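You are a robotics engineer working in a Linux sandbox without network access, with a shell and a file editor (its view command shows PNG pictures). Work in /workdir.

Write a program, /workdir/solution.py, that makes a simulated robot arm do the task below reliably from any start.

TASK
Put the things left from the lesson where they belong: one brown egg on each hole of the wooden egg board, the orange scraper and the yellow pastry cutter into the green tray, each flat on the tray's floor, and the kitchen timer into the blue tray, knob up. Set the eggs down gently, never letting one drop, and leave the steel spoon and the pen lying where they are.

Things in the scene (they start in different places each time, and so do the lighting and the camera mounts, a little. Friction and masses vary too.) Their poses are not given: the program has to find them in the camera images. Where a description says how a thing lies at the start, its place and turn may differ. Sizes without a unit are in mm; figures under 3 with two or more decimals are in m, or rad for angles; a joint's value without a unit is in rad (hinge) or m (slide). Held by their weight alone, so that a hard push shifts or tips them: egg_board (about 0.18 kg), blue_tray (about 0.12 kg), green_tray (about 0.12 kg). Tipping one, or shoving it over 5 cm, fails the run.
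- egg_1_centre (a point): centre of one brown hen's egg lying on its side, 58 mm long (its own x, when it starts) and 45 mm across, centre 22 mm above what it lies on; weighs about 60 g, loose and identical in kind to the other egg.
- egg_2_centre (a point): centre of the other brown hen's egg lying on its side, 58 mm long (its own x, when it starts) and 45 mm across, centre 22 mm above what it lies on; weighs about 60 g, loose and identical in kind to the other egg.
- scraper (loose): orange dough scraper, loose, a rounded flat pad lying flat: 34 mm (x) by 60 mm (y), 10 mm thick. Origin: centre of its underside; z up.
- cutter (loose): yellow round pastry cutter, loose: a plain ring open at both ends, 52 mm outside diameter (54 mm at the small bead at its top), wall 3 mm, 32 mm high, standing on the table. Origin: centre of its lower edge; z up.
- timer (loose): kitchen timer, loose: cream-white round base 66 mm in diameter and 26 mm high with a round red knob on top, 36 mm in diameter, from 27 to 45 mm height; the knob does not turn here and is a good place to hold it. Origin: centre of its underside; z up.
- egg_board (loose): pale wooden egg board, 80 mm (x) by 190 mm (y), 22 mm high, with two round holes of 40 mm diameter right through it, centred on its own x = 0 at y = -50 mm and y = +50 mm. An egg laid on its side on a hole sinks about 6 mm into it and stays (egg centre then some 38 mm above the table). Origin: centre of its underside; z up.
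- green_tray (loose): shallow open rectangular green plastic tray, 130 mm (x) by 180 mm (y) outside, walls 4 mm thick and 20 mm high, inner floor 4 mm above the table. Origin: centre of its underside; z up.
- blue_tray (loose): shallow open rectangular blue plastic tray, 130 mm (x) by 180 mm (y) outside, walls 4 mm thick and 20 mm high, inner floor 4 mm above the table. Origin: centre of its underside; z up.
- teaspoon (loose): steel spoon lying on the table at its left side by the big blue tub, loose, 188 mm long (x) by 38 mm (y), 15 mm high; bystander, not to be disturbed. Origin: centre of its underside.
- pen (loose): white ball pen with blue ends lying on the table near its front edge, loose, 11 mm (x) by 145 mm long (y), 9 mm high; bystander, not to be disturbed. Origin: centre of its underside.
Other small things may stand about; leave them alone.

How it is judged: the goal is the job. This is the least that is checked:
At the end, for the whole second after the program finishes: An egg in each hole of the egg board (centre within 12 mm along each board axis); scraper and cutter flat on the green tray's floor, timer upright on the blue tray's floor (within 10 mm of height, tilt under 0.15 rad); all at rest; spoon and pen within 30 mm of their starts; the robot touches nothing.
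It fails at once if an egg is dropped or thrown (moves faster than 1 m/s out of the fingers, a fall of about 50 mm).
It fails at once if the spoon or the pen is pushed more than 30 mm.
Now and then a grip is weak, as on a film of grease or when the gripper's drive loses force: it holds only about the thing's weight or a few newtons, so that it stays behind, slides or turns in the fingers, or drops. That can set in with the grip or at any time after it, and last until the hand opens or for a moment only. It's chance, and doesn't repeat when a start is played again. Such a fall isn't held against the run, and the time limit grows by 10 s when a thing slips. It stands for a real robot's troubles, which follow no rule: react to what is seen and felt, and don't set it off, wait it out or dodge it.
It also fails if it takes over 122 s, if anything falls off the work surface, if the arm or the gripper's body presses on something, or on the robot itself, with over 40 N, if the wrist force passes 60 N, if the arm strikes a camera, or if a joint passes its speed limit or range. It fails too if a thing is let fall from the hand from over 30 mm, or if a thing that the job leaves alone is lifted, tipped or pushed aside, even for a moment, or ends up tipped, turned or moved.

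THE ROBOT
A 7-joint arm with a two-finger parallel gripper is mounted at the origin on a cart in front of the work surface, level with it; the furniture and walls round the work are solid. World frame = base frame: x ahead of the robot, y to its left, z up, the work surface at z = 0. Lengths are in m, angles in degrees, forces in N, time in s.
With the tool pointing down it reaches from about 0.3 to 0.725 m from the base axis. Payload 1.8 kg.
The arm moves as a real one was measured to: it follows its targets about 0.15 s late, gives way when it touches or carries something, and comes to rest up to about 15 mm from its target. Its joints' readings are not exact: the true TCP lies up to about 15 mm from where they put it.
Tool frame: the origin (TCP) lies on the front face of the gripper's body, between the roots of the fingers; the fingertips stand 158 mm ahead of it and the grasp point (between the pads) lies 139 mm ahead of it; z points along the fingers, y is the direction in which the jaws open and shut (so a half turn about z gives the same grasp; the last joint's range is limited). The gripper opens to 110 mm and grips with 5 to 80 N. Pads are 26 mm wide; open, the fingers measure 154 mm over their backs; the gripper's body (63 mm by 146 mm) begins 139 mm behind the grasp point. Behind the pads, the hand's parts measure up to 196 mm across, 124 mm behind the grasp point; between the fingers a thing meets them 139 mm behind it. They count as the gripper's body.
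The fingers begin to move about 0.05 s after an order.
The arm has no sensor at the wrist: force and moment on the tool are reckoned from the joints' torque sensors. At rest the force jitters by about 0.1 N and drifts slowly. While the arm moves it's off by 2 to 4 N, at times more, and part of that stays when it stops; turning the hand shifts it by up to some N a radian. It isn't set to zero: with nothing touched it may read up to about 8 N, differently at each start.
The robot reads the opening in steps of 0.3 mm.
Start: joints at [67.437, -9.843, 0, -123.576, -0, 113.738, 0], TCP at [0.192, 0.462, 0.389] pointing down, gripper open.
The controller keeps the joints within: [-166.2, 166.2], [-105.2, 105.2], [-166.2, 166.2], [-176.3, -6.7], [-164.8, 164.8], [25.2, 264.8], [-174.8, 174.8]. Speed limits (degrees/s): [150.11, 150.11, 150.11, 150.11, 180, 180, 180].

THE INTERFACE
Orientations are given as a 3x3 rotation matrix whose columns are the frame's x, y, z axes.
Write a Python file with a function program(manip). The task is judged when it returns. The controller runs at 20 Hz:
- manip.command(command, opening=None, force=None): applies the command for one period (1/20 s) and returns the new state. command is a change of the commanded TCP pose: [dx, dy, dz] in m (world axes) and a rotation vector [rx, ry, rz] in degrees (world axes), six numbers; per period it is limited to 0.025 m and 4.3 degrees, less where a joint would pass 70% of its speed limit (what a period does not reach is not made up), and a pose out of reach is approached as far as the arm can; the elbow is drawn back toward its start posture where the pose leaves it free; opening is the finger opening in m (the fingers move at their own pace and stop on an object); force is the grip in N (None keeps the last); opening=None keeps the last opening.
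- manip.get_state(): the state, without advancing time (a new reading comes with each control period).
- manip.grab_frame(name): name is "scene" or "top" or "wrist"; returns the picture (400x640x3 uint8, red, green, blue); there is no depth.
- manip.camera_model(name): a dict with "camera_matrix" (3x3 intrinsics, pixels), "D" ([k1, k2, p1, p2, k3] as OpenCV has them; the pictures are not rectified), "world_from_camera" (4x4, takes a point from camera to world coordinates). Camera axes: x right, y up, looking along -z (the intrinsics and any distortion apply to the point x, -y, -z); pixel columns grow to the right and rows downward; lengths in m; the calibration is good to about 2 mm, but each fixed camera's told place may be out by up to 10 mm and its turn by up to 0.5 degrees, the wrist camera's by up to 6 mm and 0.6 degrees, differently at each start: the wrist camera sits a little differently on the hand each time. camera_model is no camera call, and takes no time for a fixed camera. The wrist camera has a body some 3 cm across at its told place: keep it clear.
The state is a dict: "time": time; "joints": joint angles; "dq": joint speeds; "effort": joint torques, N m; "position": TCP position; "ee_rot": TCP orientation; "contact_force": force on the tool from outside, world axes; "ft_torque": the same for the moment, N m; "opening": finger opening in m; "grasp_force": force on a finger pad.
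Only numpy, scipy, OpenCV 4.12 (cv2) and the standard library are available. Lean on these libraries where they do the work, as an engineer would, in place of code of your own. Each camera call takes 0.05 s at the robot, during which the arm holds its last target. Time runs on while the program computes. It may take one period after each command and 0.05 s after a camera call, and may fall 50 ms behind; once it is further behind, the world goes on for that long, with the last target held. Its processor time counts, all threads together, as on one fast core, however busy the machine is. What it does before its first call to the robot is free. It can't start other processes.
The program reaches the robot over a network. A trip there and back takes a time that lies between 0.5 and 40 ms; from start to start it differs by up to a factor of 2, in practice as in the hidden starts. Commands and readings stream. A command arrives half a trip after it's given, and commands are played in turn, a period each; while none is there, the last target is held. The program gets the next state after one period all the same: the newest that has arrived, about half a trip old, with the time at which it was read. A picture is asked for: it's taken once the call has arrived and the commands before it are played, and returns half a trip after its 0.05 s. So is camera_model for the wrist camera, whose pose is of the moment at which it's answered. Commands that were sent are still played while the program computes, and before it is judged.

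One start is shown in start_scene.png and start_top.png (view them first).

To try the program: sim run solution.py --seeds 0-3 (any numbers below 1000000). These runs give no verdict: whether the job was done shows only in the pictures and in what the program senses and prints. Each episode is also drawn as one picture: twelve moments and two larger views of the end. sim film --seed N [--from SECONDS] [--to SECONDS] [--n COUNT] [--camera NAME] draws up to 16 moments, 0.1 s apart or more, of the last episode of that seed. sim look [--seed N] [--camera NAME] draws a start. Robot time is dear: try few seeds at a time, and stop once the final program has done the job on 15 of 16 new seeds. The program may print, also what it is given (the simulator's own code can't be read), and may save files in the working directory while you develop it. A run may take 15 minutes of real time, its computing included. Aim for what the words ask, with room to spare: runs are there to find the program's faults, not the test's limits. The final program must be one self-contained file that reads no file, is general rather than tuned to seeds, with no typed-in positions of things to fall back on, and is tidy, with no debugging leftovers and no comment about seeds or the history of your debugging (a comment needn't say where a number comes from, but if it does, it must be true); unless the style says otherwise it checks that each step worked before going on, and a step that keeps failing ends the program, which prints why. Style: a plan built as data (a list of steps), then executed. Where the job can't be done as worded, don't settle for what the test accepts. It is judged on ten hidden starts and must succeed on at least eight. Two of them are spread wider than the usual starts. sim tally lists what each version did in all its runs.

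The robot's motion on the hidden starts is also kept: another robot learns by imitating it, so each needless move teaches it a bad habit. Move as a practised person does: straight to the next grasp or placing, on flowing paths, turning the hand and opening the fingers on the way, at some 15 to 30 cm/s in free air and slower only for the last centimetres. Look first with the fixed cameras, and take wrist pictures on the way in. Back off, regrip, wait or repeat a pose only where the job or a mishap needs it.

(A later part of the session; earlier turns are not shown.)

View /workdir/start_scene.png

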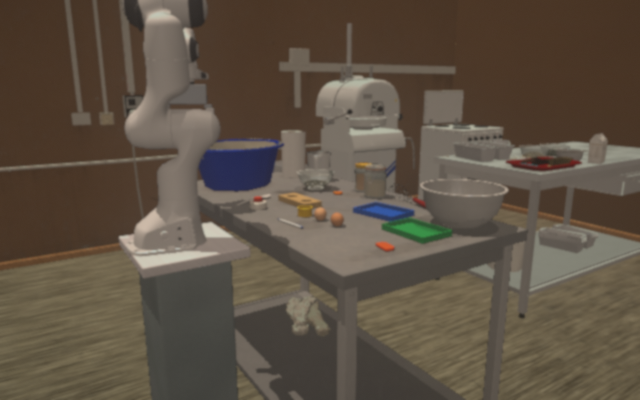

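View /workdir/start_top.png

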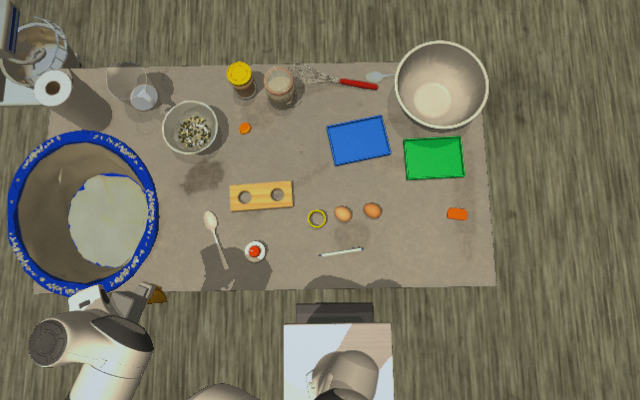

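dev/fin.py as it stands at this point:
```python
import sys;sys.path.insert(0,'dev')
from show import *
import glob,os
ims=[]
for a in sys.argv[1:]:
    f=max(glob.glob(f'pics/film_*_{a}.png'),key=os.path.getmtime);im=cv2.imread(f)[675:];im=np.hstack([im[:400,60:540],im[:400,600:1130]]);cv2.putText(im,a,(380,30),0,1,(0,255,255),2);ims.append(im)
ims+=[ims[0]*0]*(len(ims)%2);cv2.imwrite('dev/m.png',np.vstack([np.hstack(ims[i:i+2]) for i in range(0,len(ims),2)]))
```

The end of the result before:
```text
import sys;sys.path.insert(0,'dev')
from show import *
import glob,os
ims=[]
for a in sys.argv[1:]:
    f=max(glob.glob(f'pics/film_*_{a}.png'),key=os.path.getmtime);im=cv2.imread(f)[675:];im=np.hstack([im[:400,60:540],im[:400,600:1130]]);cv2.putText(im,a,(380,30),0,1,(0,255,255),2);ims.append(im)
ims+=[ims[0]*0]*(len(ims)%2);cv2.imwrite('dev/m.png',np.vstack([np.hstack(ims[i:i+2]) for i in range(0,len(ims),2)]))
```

```bash
cd /workdir && python3 - <<'E'
import cv2,numpy as np
im=cv2.imread('dev/m.png')
c=[(715,200),(1881,178),(807,577),(889,980),(921,1433),(1921,1413)]
o=[cv2.resize(im[y-35:y+35,x-55:x+55],None,fx=6,fy=6,interpolation=cv2.INTER_CUBIC) for x,y in c]
cv2.imwrite('dev/z.png',np.vstack([np.hstack(o[:3]),np.hstack(o[3:])]))
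E
```

View /workdir/dev/z.png

View /workdir/pics/film_73_2004.png

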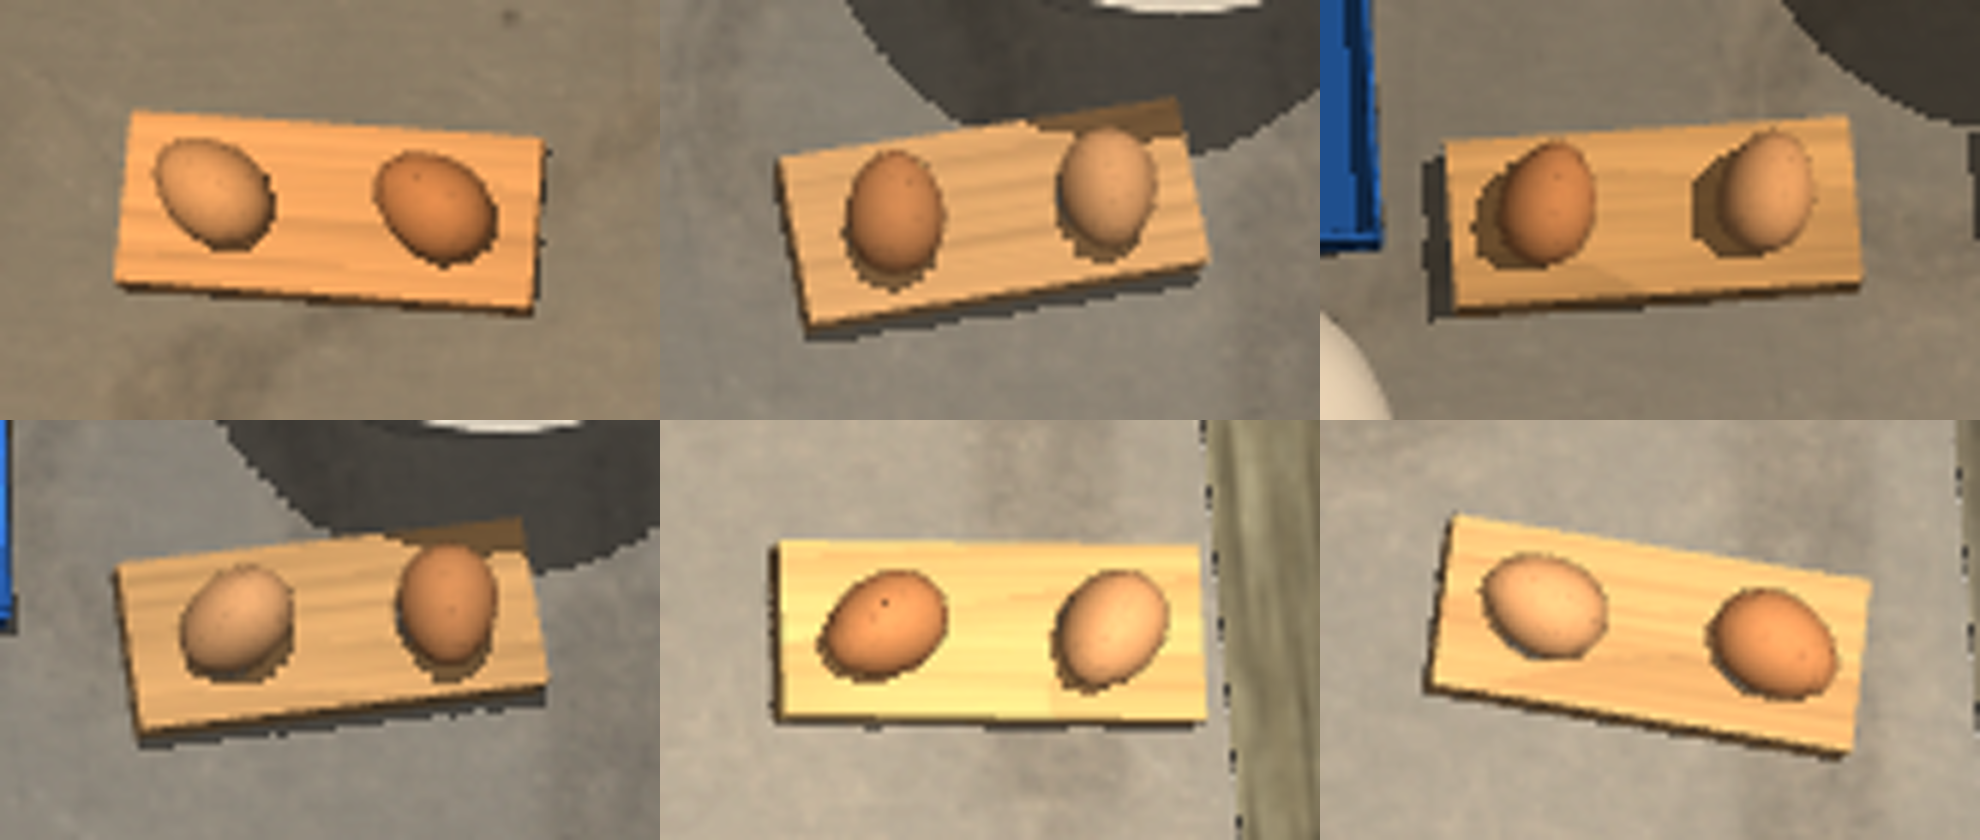

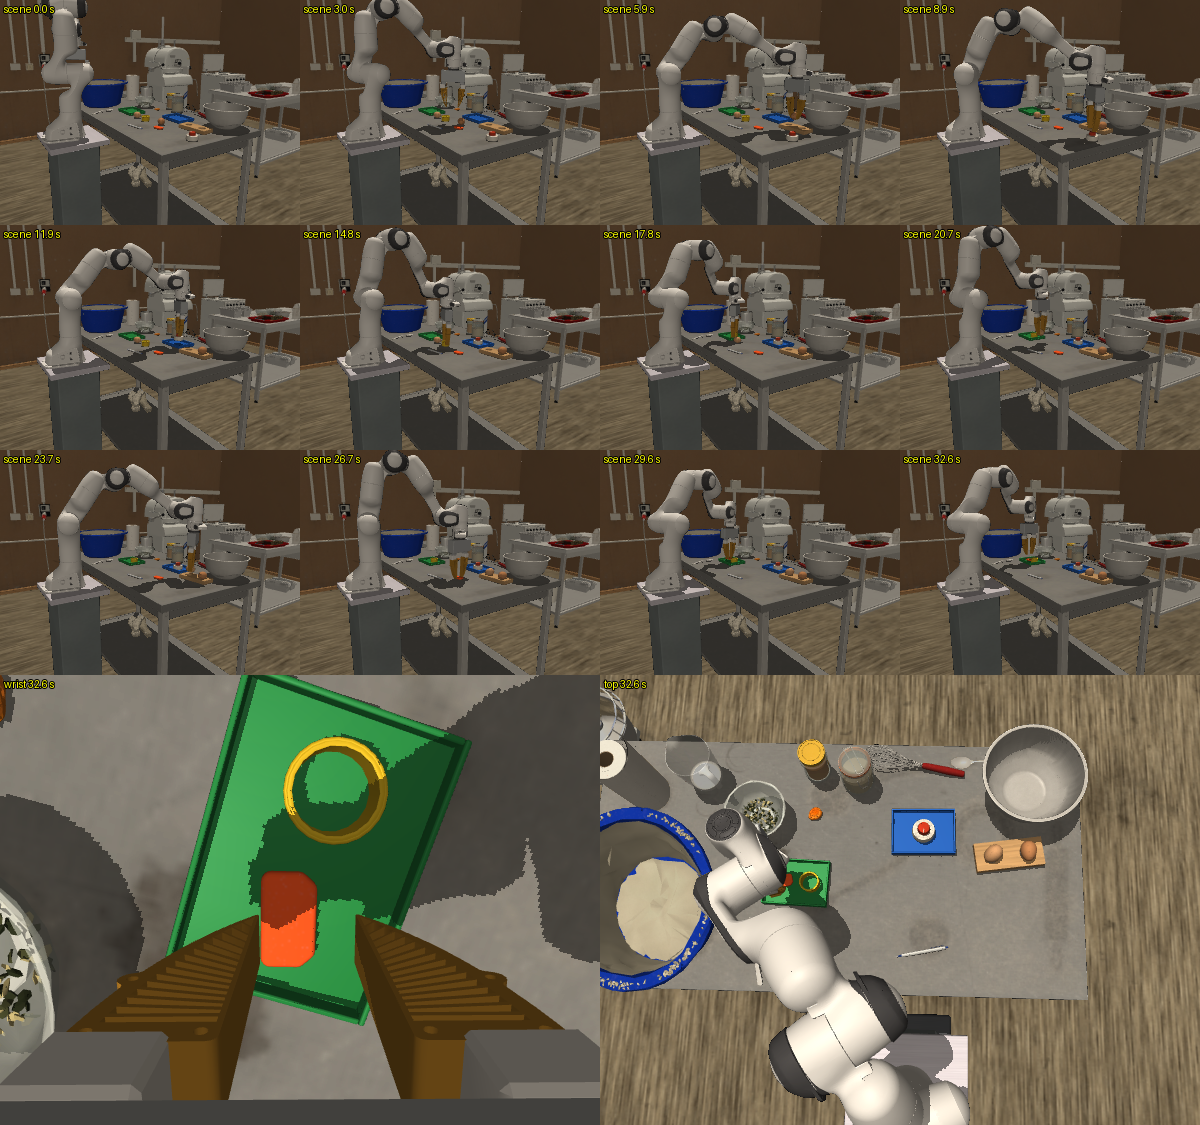

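```bash
cd /workdir && sim run solution.py --seeds 2008-2015 2>&1 | tail -80 && python3 dev/fin.py $(seq 2008 2015)
```

View /workdir/dev/m.png

```text
seed 2008: ran (32.11 s, 0.38 s of it while the program computed)
  peaks (forces smoothed over 0.04 s; joint_speed as a share of its limit): {'wrist_N': 7.04, 'joint_speed': 0.44}
  printed:
    place timer: it slipped out of the fingers
    done: everything is in its place
seed 2009: ran (32.73 s, 0.42 s of it while the program computed)
  peaks (forces smoothed over 0.04 s; joint_speed as a share of its limit): {'wrist_N': 7.71, 'joint_speed': 0.44}
  printed:
    done: everything is in its place
seed 2010: ran (33.0 s, 0.34 s of it while the program computed)
  peaks (forces smoothed over 0.04 s; joint_speed as a share of its limit): {'wrist_N': 7.78, 'joint_speed': 0.43}
  printed:
    done: everything is in its place
seed 2011: ran (30.65 s, 0.38 s of it while the program computed)
  peaks (forces smoothed over 0.04 s; joint_speed as a share of its limit): {'wrist_N': 8.04, 'joint_speed': 0.36}
  printed:
    done: everything is in its place
seed 2012: ran (29.29 s, 0.37 s of it while the program computed)
  peaks (forces smoothed over 0.04 s; joint_speed as a share of its limit): {'wrist_N': 5.8, 'joint_speed': 0.47}
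  printed:
    done: everything is in its place
seed 2013: ran (29.05 s, 0.38 s of it while the program computed)
  peaks (forces smoothed over 0.04 s; joint_speed as a share of its limit): {'wrist_N': 7.86, 'joint_speed': 0.48}
  printed:
    done: everything is in its place
seed 2014: ran (32.72 s, 0.42 s of it while the program computed)
  peaks (forces smoothed over 0.04 s; joint_speed as a share of its limit): {'wrist_N': 7.17, 'joint_speed': 0.5}
  printed:
    place timer: it slipped out of the fingers
    done: everything is in its place
seed 2015: ran (33.33 s, 0.38 s of it while the program computed)
  peaks (forces smoothed over 0.04 s; joint_speed as a share of its limit): {'wrist_N': 7.93, 'joint_speed': 0.44}
  printed:
    pick egg: it is not where it was seen
    done: everything is in its place
seed 2008 drawn, picture: /workdir/pics/film_81_2008.png
seed 2009 drawn, picture: /workdir/pics/film_81_2009.png
seed 2010 drawn, picture: /workdir/pics/film_81_2010.png
seed 2011 drawn, picture: /workdir/pics/film_81_2011.png
seed 2012 drawn, picture: /workdir/pics/film_81_2012.png
seed 2013 drawn, picture: /workdir/pics/film_81_2013.png
seed 2014 drawn, picture: /workdir/pics/film_81_2014.png
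seed 2015 drawn, picture: /workdir/pics/film_81_2015.png
8 run
```

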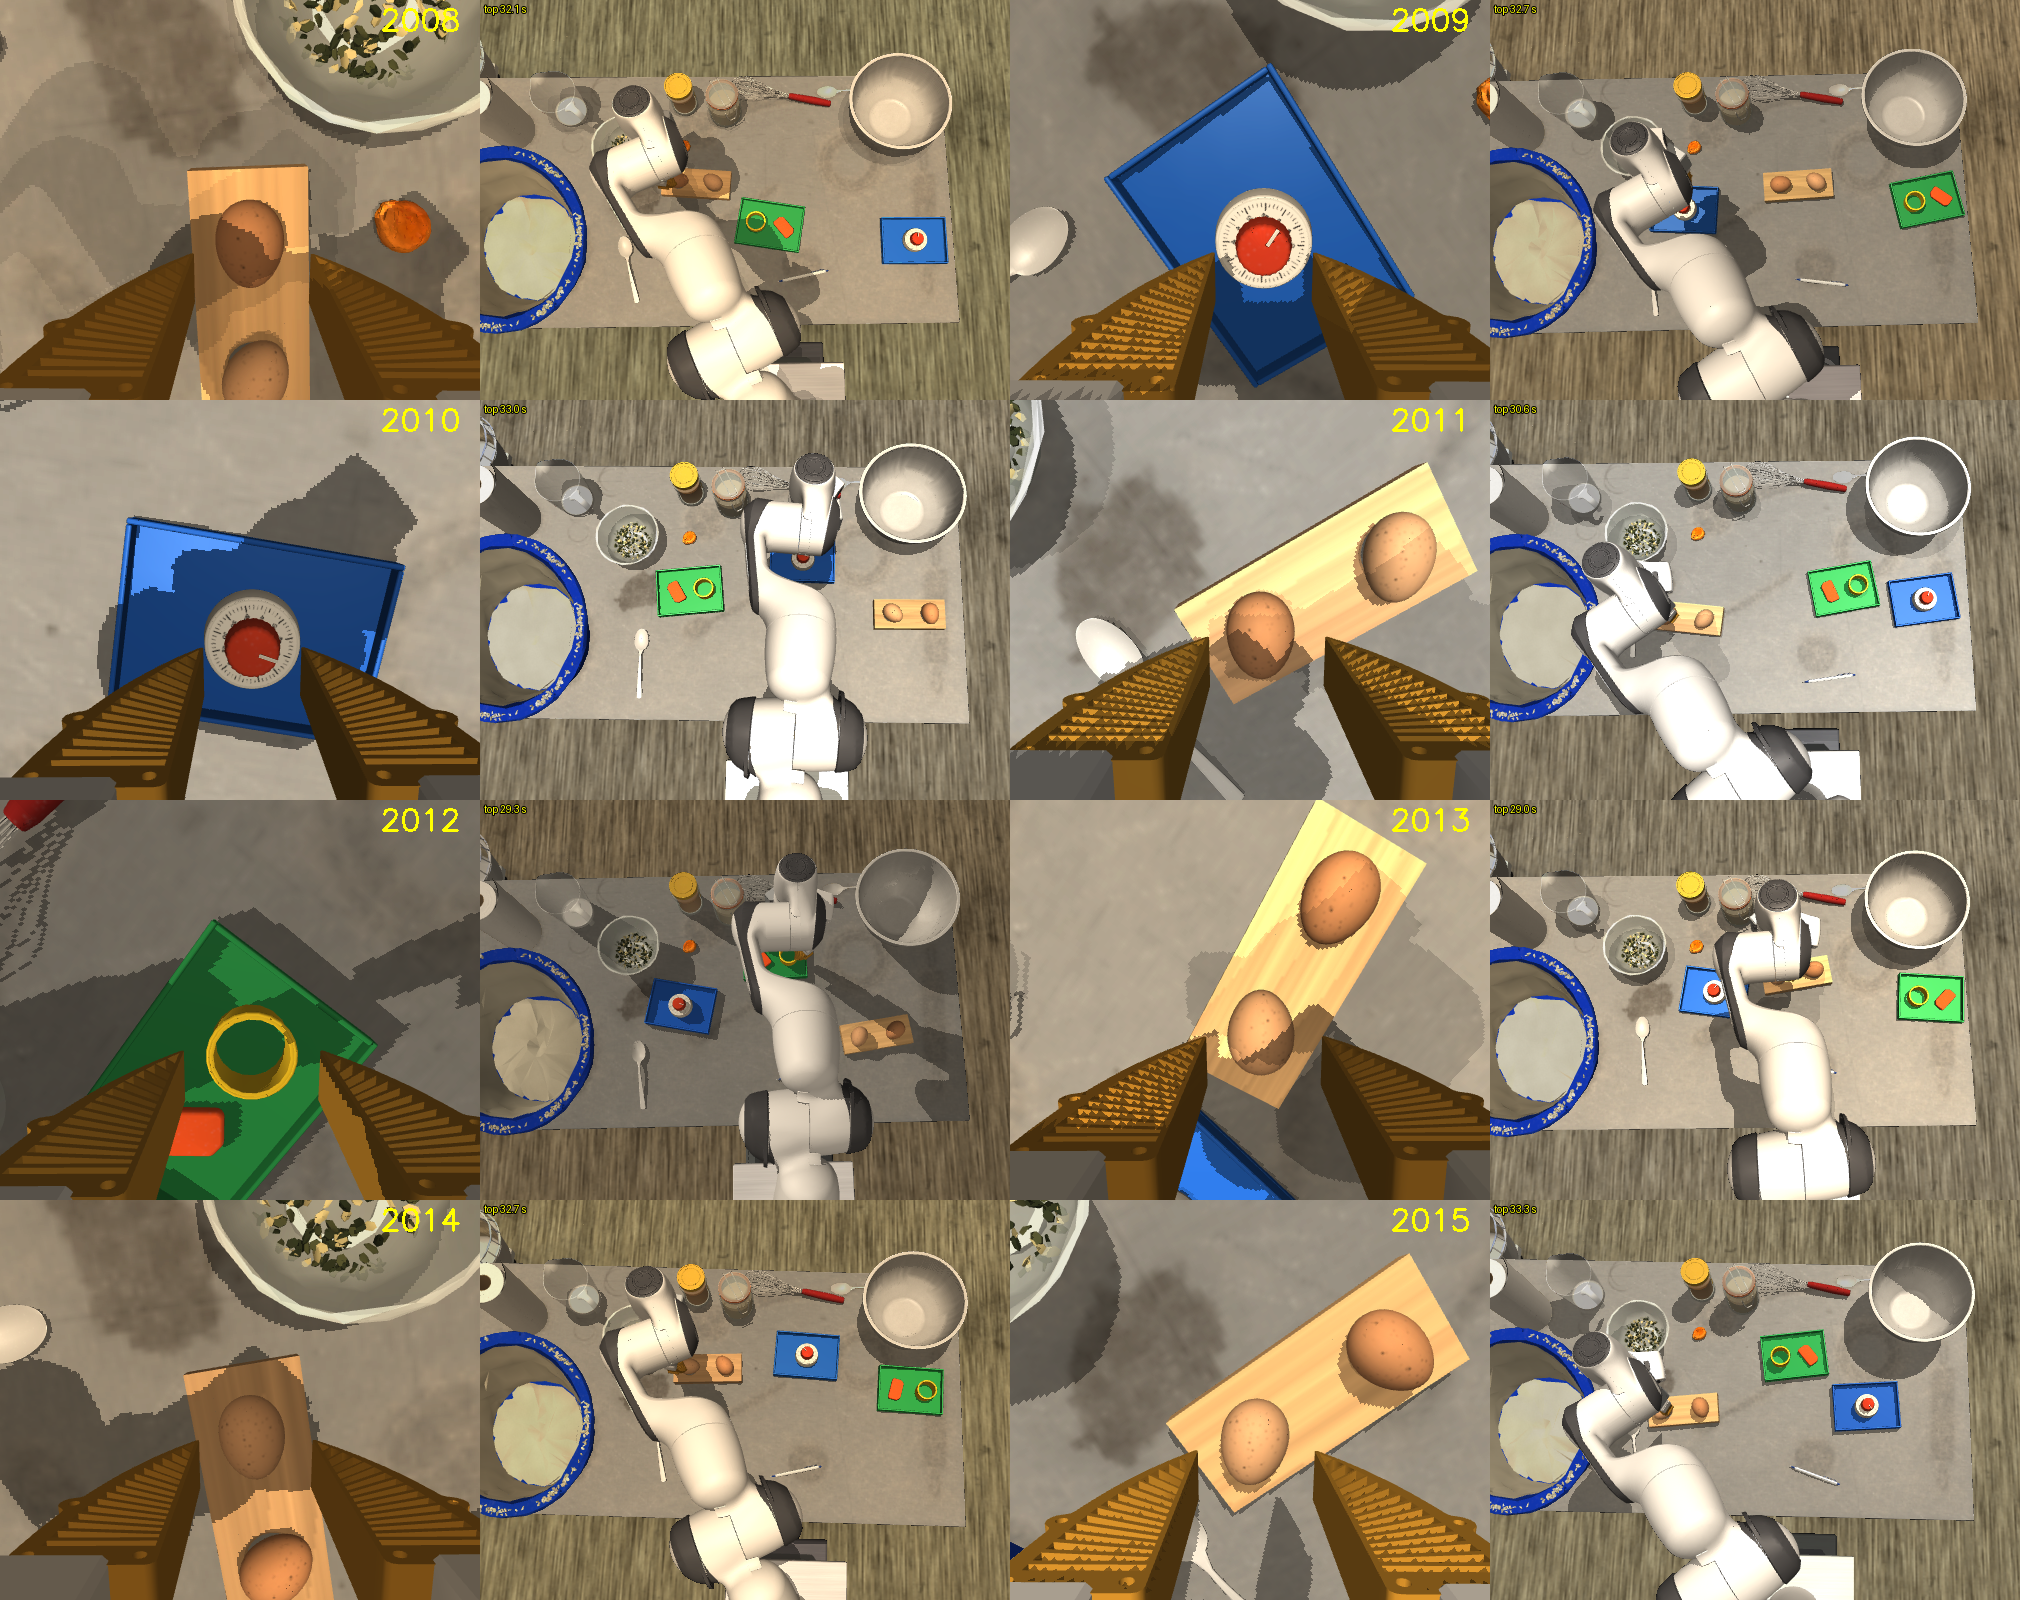

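```bash
cd /workdir && python3 - <<'E'
import cv2,numpy as np
im=cv2.imread('dev/m.png')
c=[(1798,185),(909,613),(877,1033)]
o=[cv2.resize(im[y-35:y+35,x-55:x+55],None,fx=6,fy=6,interpolation=cv2.INTER_CUBIC) for x,y in c]
cv2.imwrite('dev/z.png',np.hstack(o))
E
for s in $(seq 2000 2015); do sim look --seed $s --camera top; done; sim film --seed 2015 --n 16 --camera top; sim tally | tail -30
```

View /workdir/dev/z.png

```text
picture: /workdir/pics/look_5.png
picture: /workdir/pics/look_6.png
picture: /workdir/pics/look_7.png
picture: /workdir/pics/look_8.png
picture: /workdir/pics/look_9.png
picture: /workdir/pics/look_10.png
picture: /workdir/pics/look_11.png
picture: /workdir/pics/look_12.png
picture: /workdir/pics/look_13.png
picture: /workdir/pics/look_14.png
picture: /workdir/pics/look_15.png
picture: /workdir/pics/look_16.png
picture: /workdir/pics/look_17.png
picture: /workdir/pics/look_18.png
picture: /workdir/pics/look_19.png
picture: /workdir/pics/look_20.png
picture: /workdir/pics/part_0_2015.png
versions 1-4: 34 runs
version 5, dev/exp2.py: 1 runs, on seeds 0; peak wrist force 2 N, highest fall 0 mm, largest shift of a thing to be left alone 0 mm
version 6, dev/logged.py: 1 runs, on seeds 0; peak wrist force 2 N, highest fall 0 mm, largest shift of a thing to be left alone 0 mm
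version 7, dev/logged.py: 1 runs, on seeds 0; peak wrist force 8 N, highest fall 0 mm, largest shift of a thing to be left alone 0 mm
version 8, dev/logged.py: 4 runs, on seeds 26,28-30; peak wrist force 25 N, highest fall 0 mm, largest shift of a thing to be left alone 0 mm
version 9, dev/logged.py: 4 runs, on seeds 12,26,29-30; peak wrist force 8 N, highest fall 0 mm, largest shift of a thing to be left alone 0 mm
version 10, dev/dropped.py: 4 runs, on seeds 40-43; peak wrist force 15 N, highest fall 61 mm, largest shift of a thing to be left alone 0 mm
version 11, dev/dropped.py: 4 runs, on seeds 40,42,44-45; peak wrist force 9 N, highest fall 51 mm, largest shift of a thing to be left alone 0 mm
version 12, solution.py: 8 runs, on seeds 1000-1007; peak wrist force 10 N, highest fall 0 mm, largest shift of a thing to be left alone 0 mm
version 13, dev/logged.py: 1 runs, on seeds 1001; peak wrist force 9 N, highest fall 0 mm, largest shift of a thing to be left alone 0 mm
version 14, dev/shifted.py: 1 runs, on seeds 25; peak wrist force 7 N, highest fall 0 mm, largest shift of a thing to be left alone 0 mm
version 15, dev/logged.py: 2 runs, on seeds 1001,1004; peak wrist force 9 N, highest fall 0 mm, largest shift of a thing to be left alone 0 mm
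version 16, solution.py as it stands: 16 runs, on seeds 2000-2015; peak wrist force 9 N, highest fall 1 mm, largest shift of a thing to be left alone 0 mm
```

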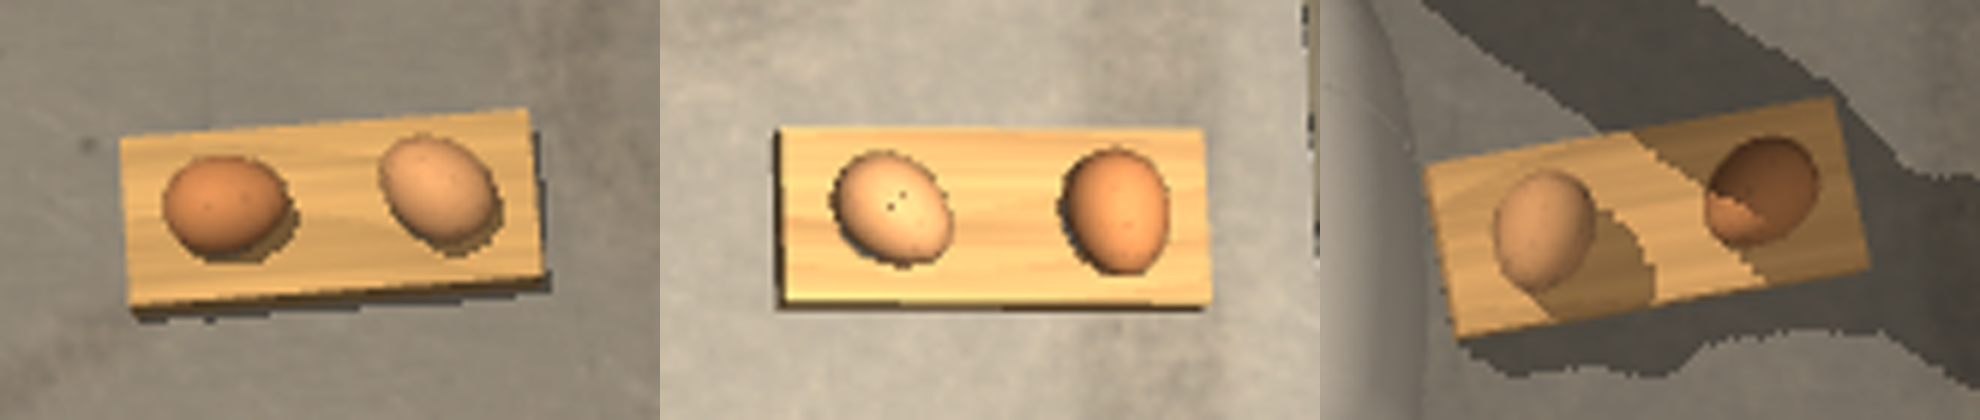

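View /workdir/pics/part_0_2015.png

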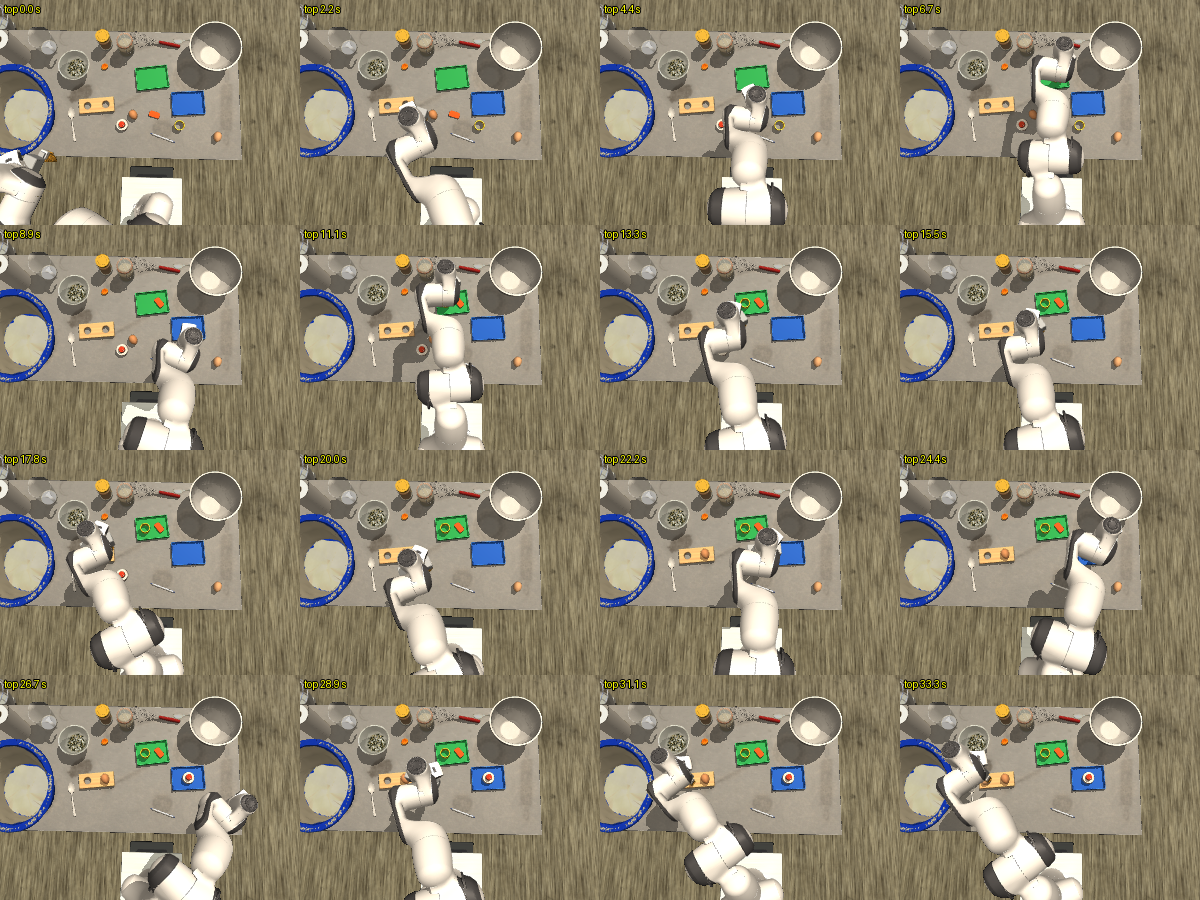

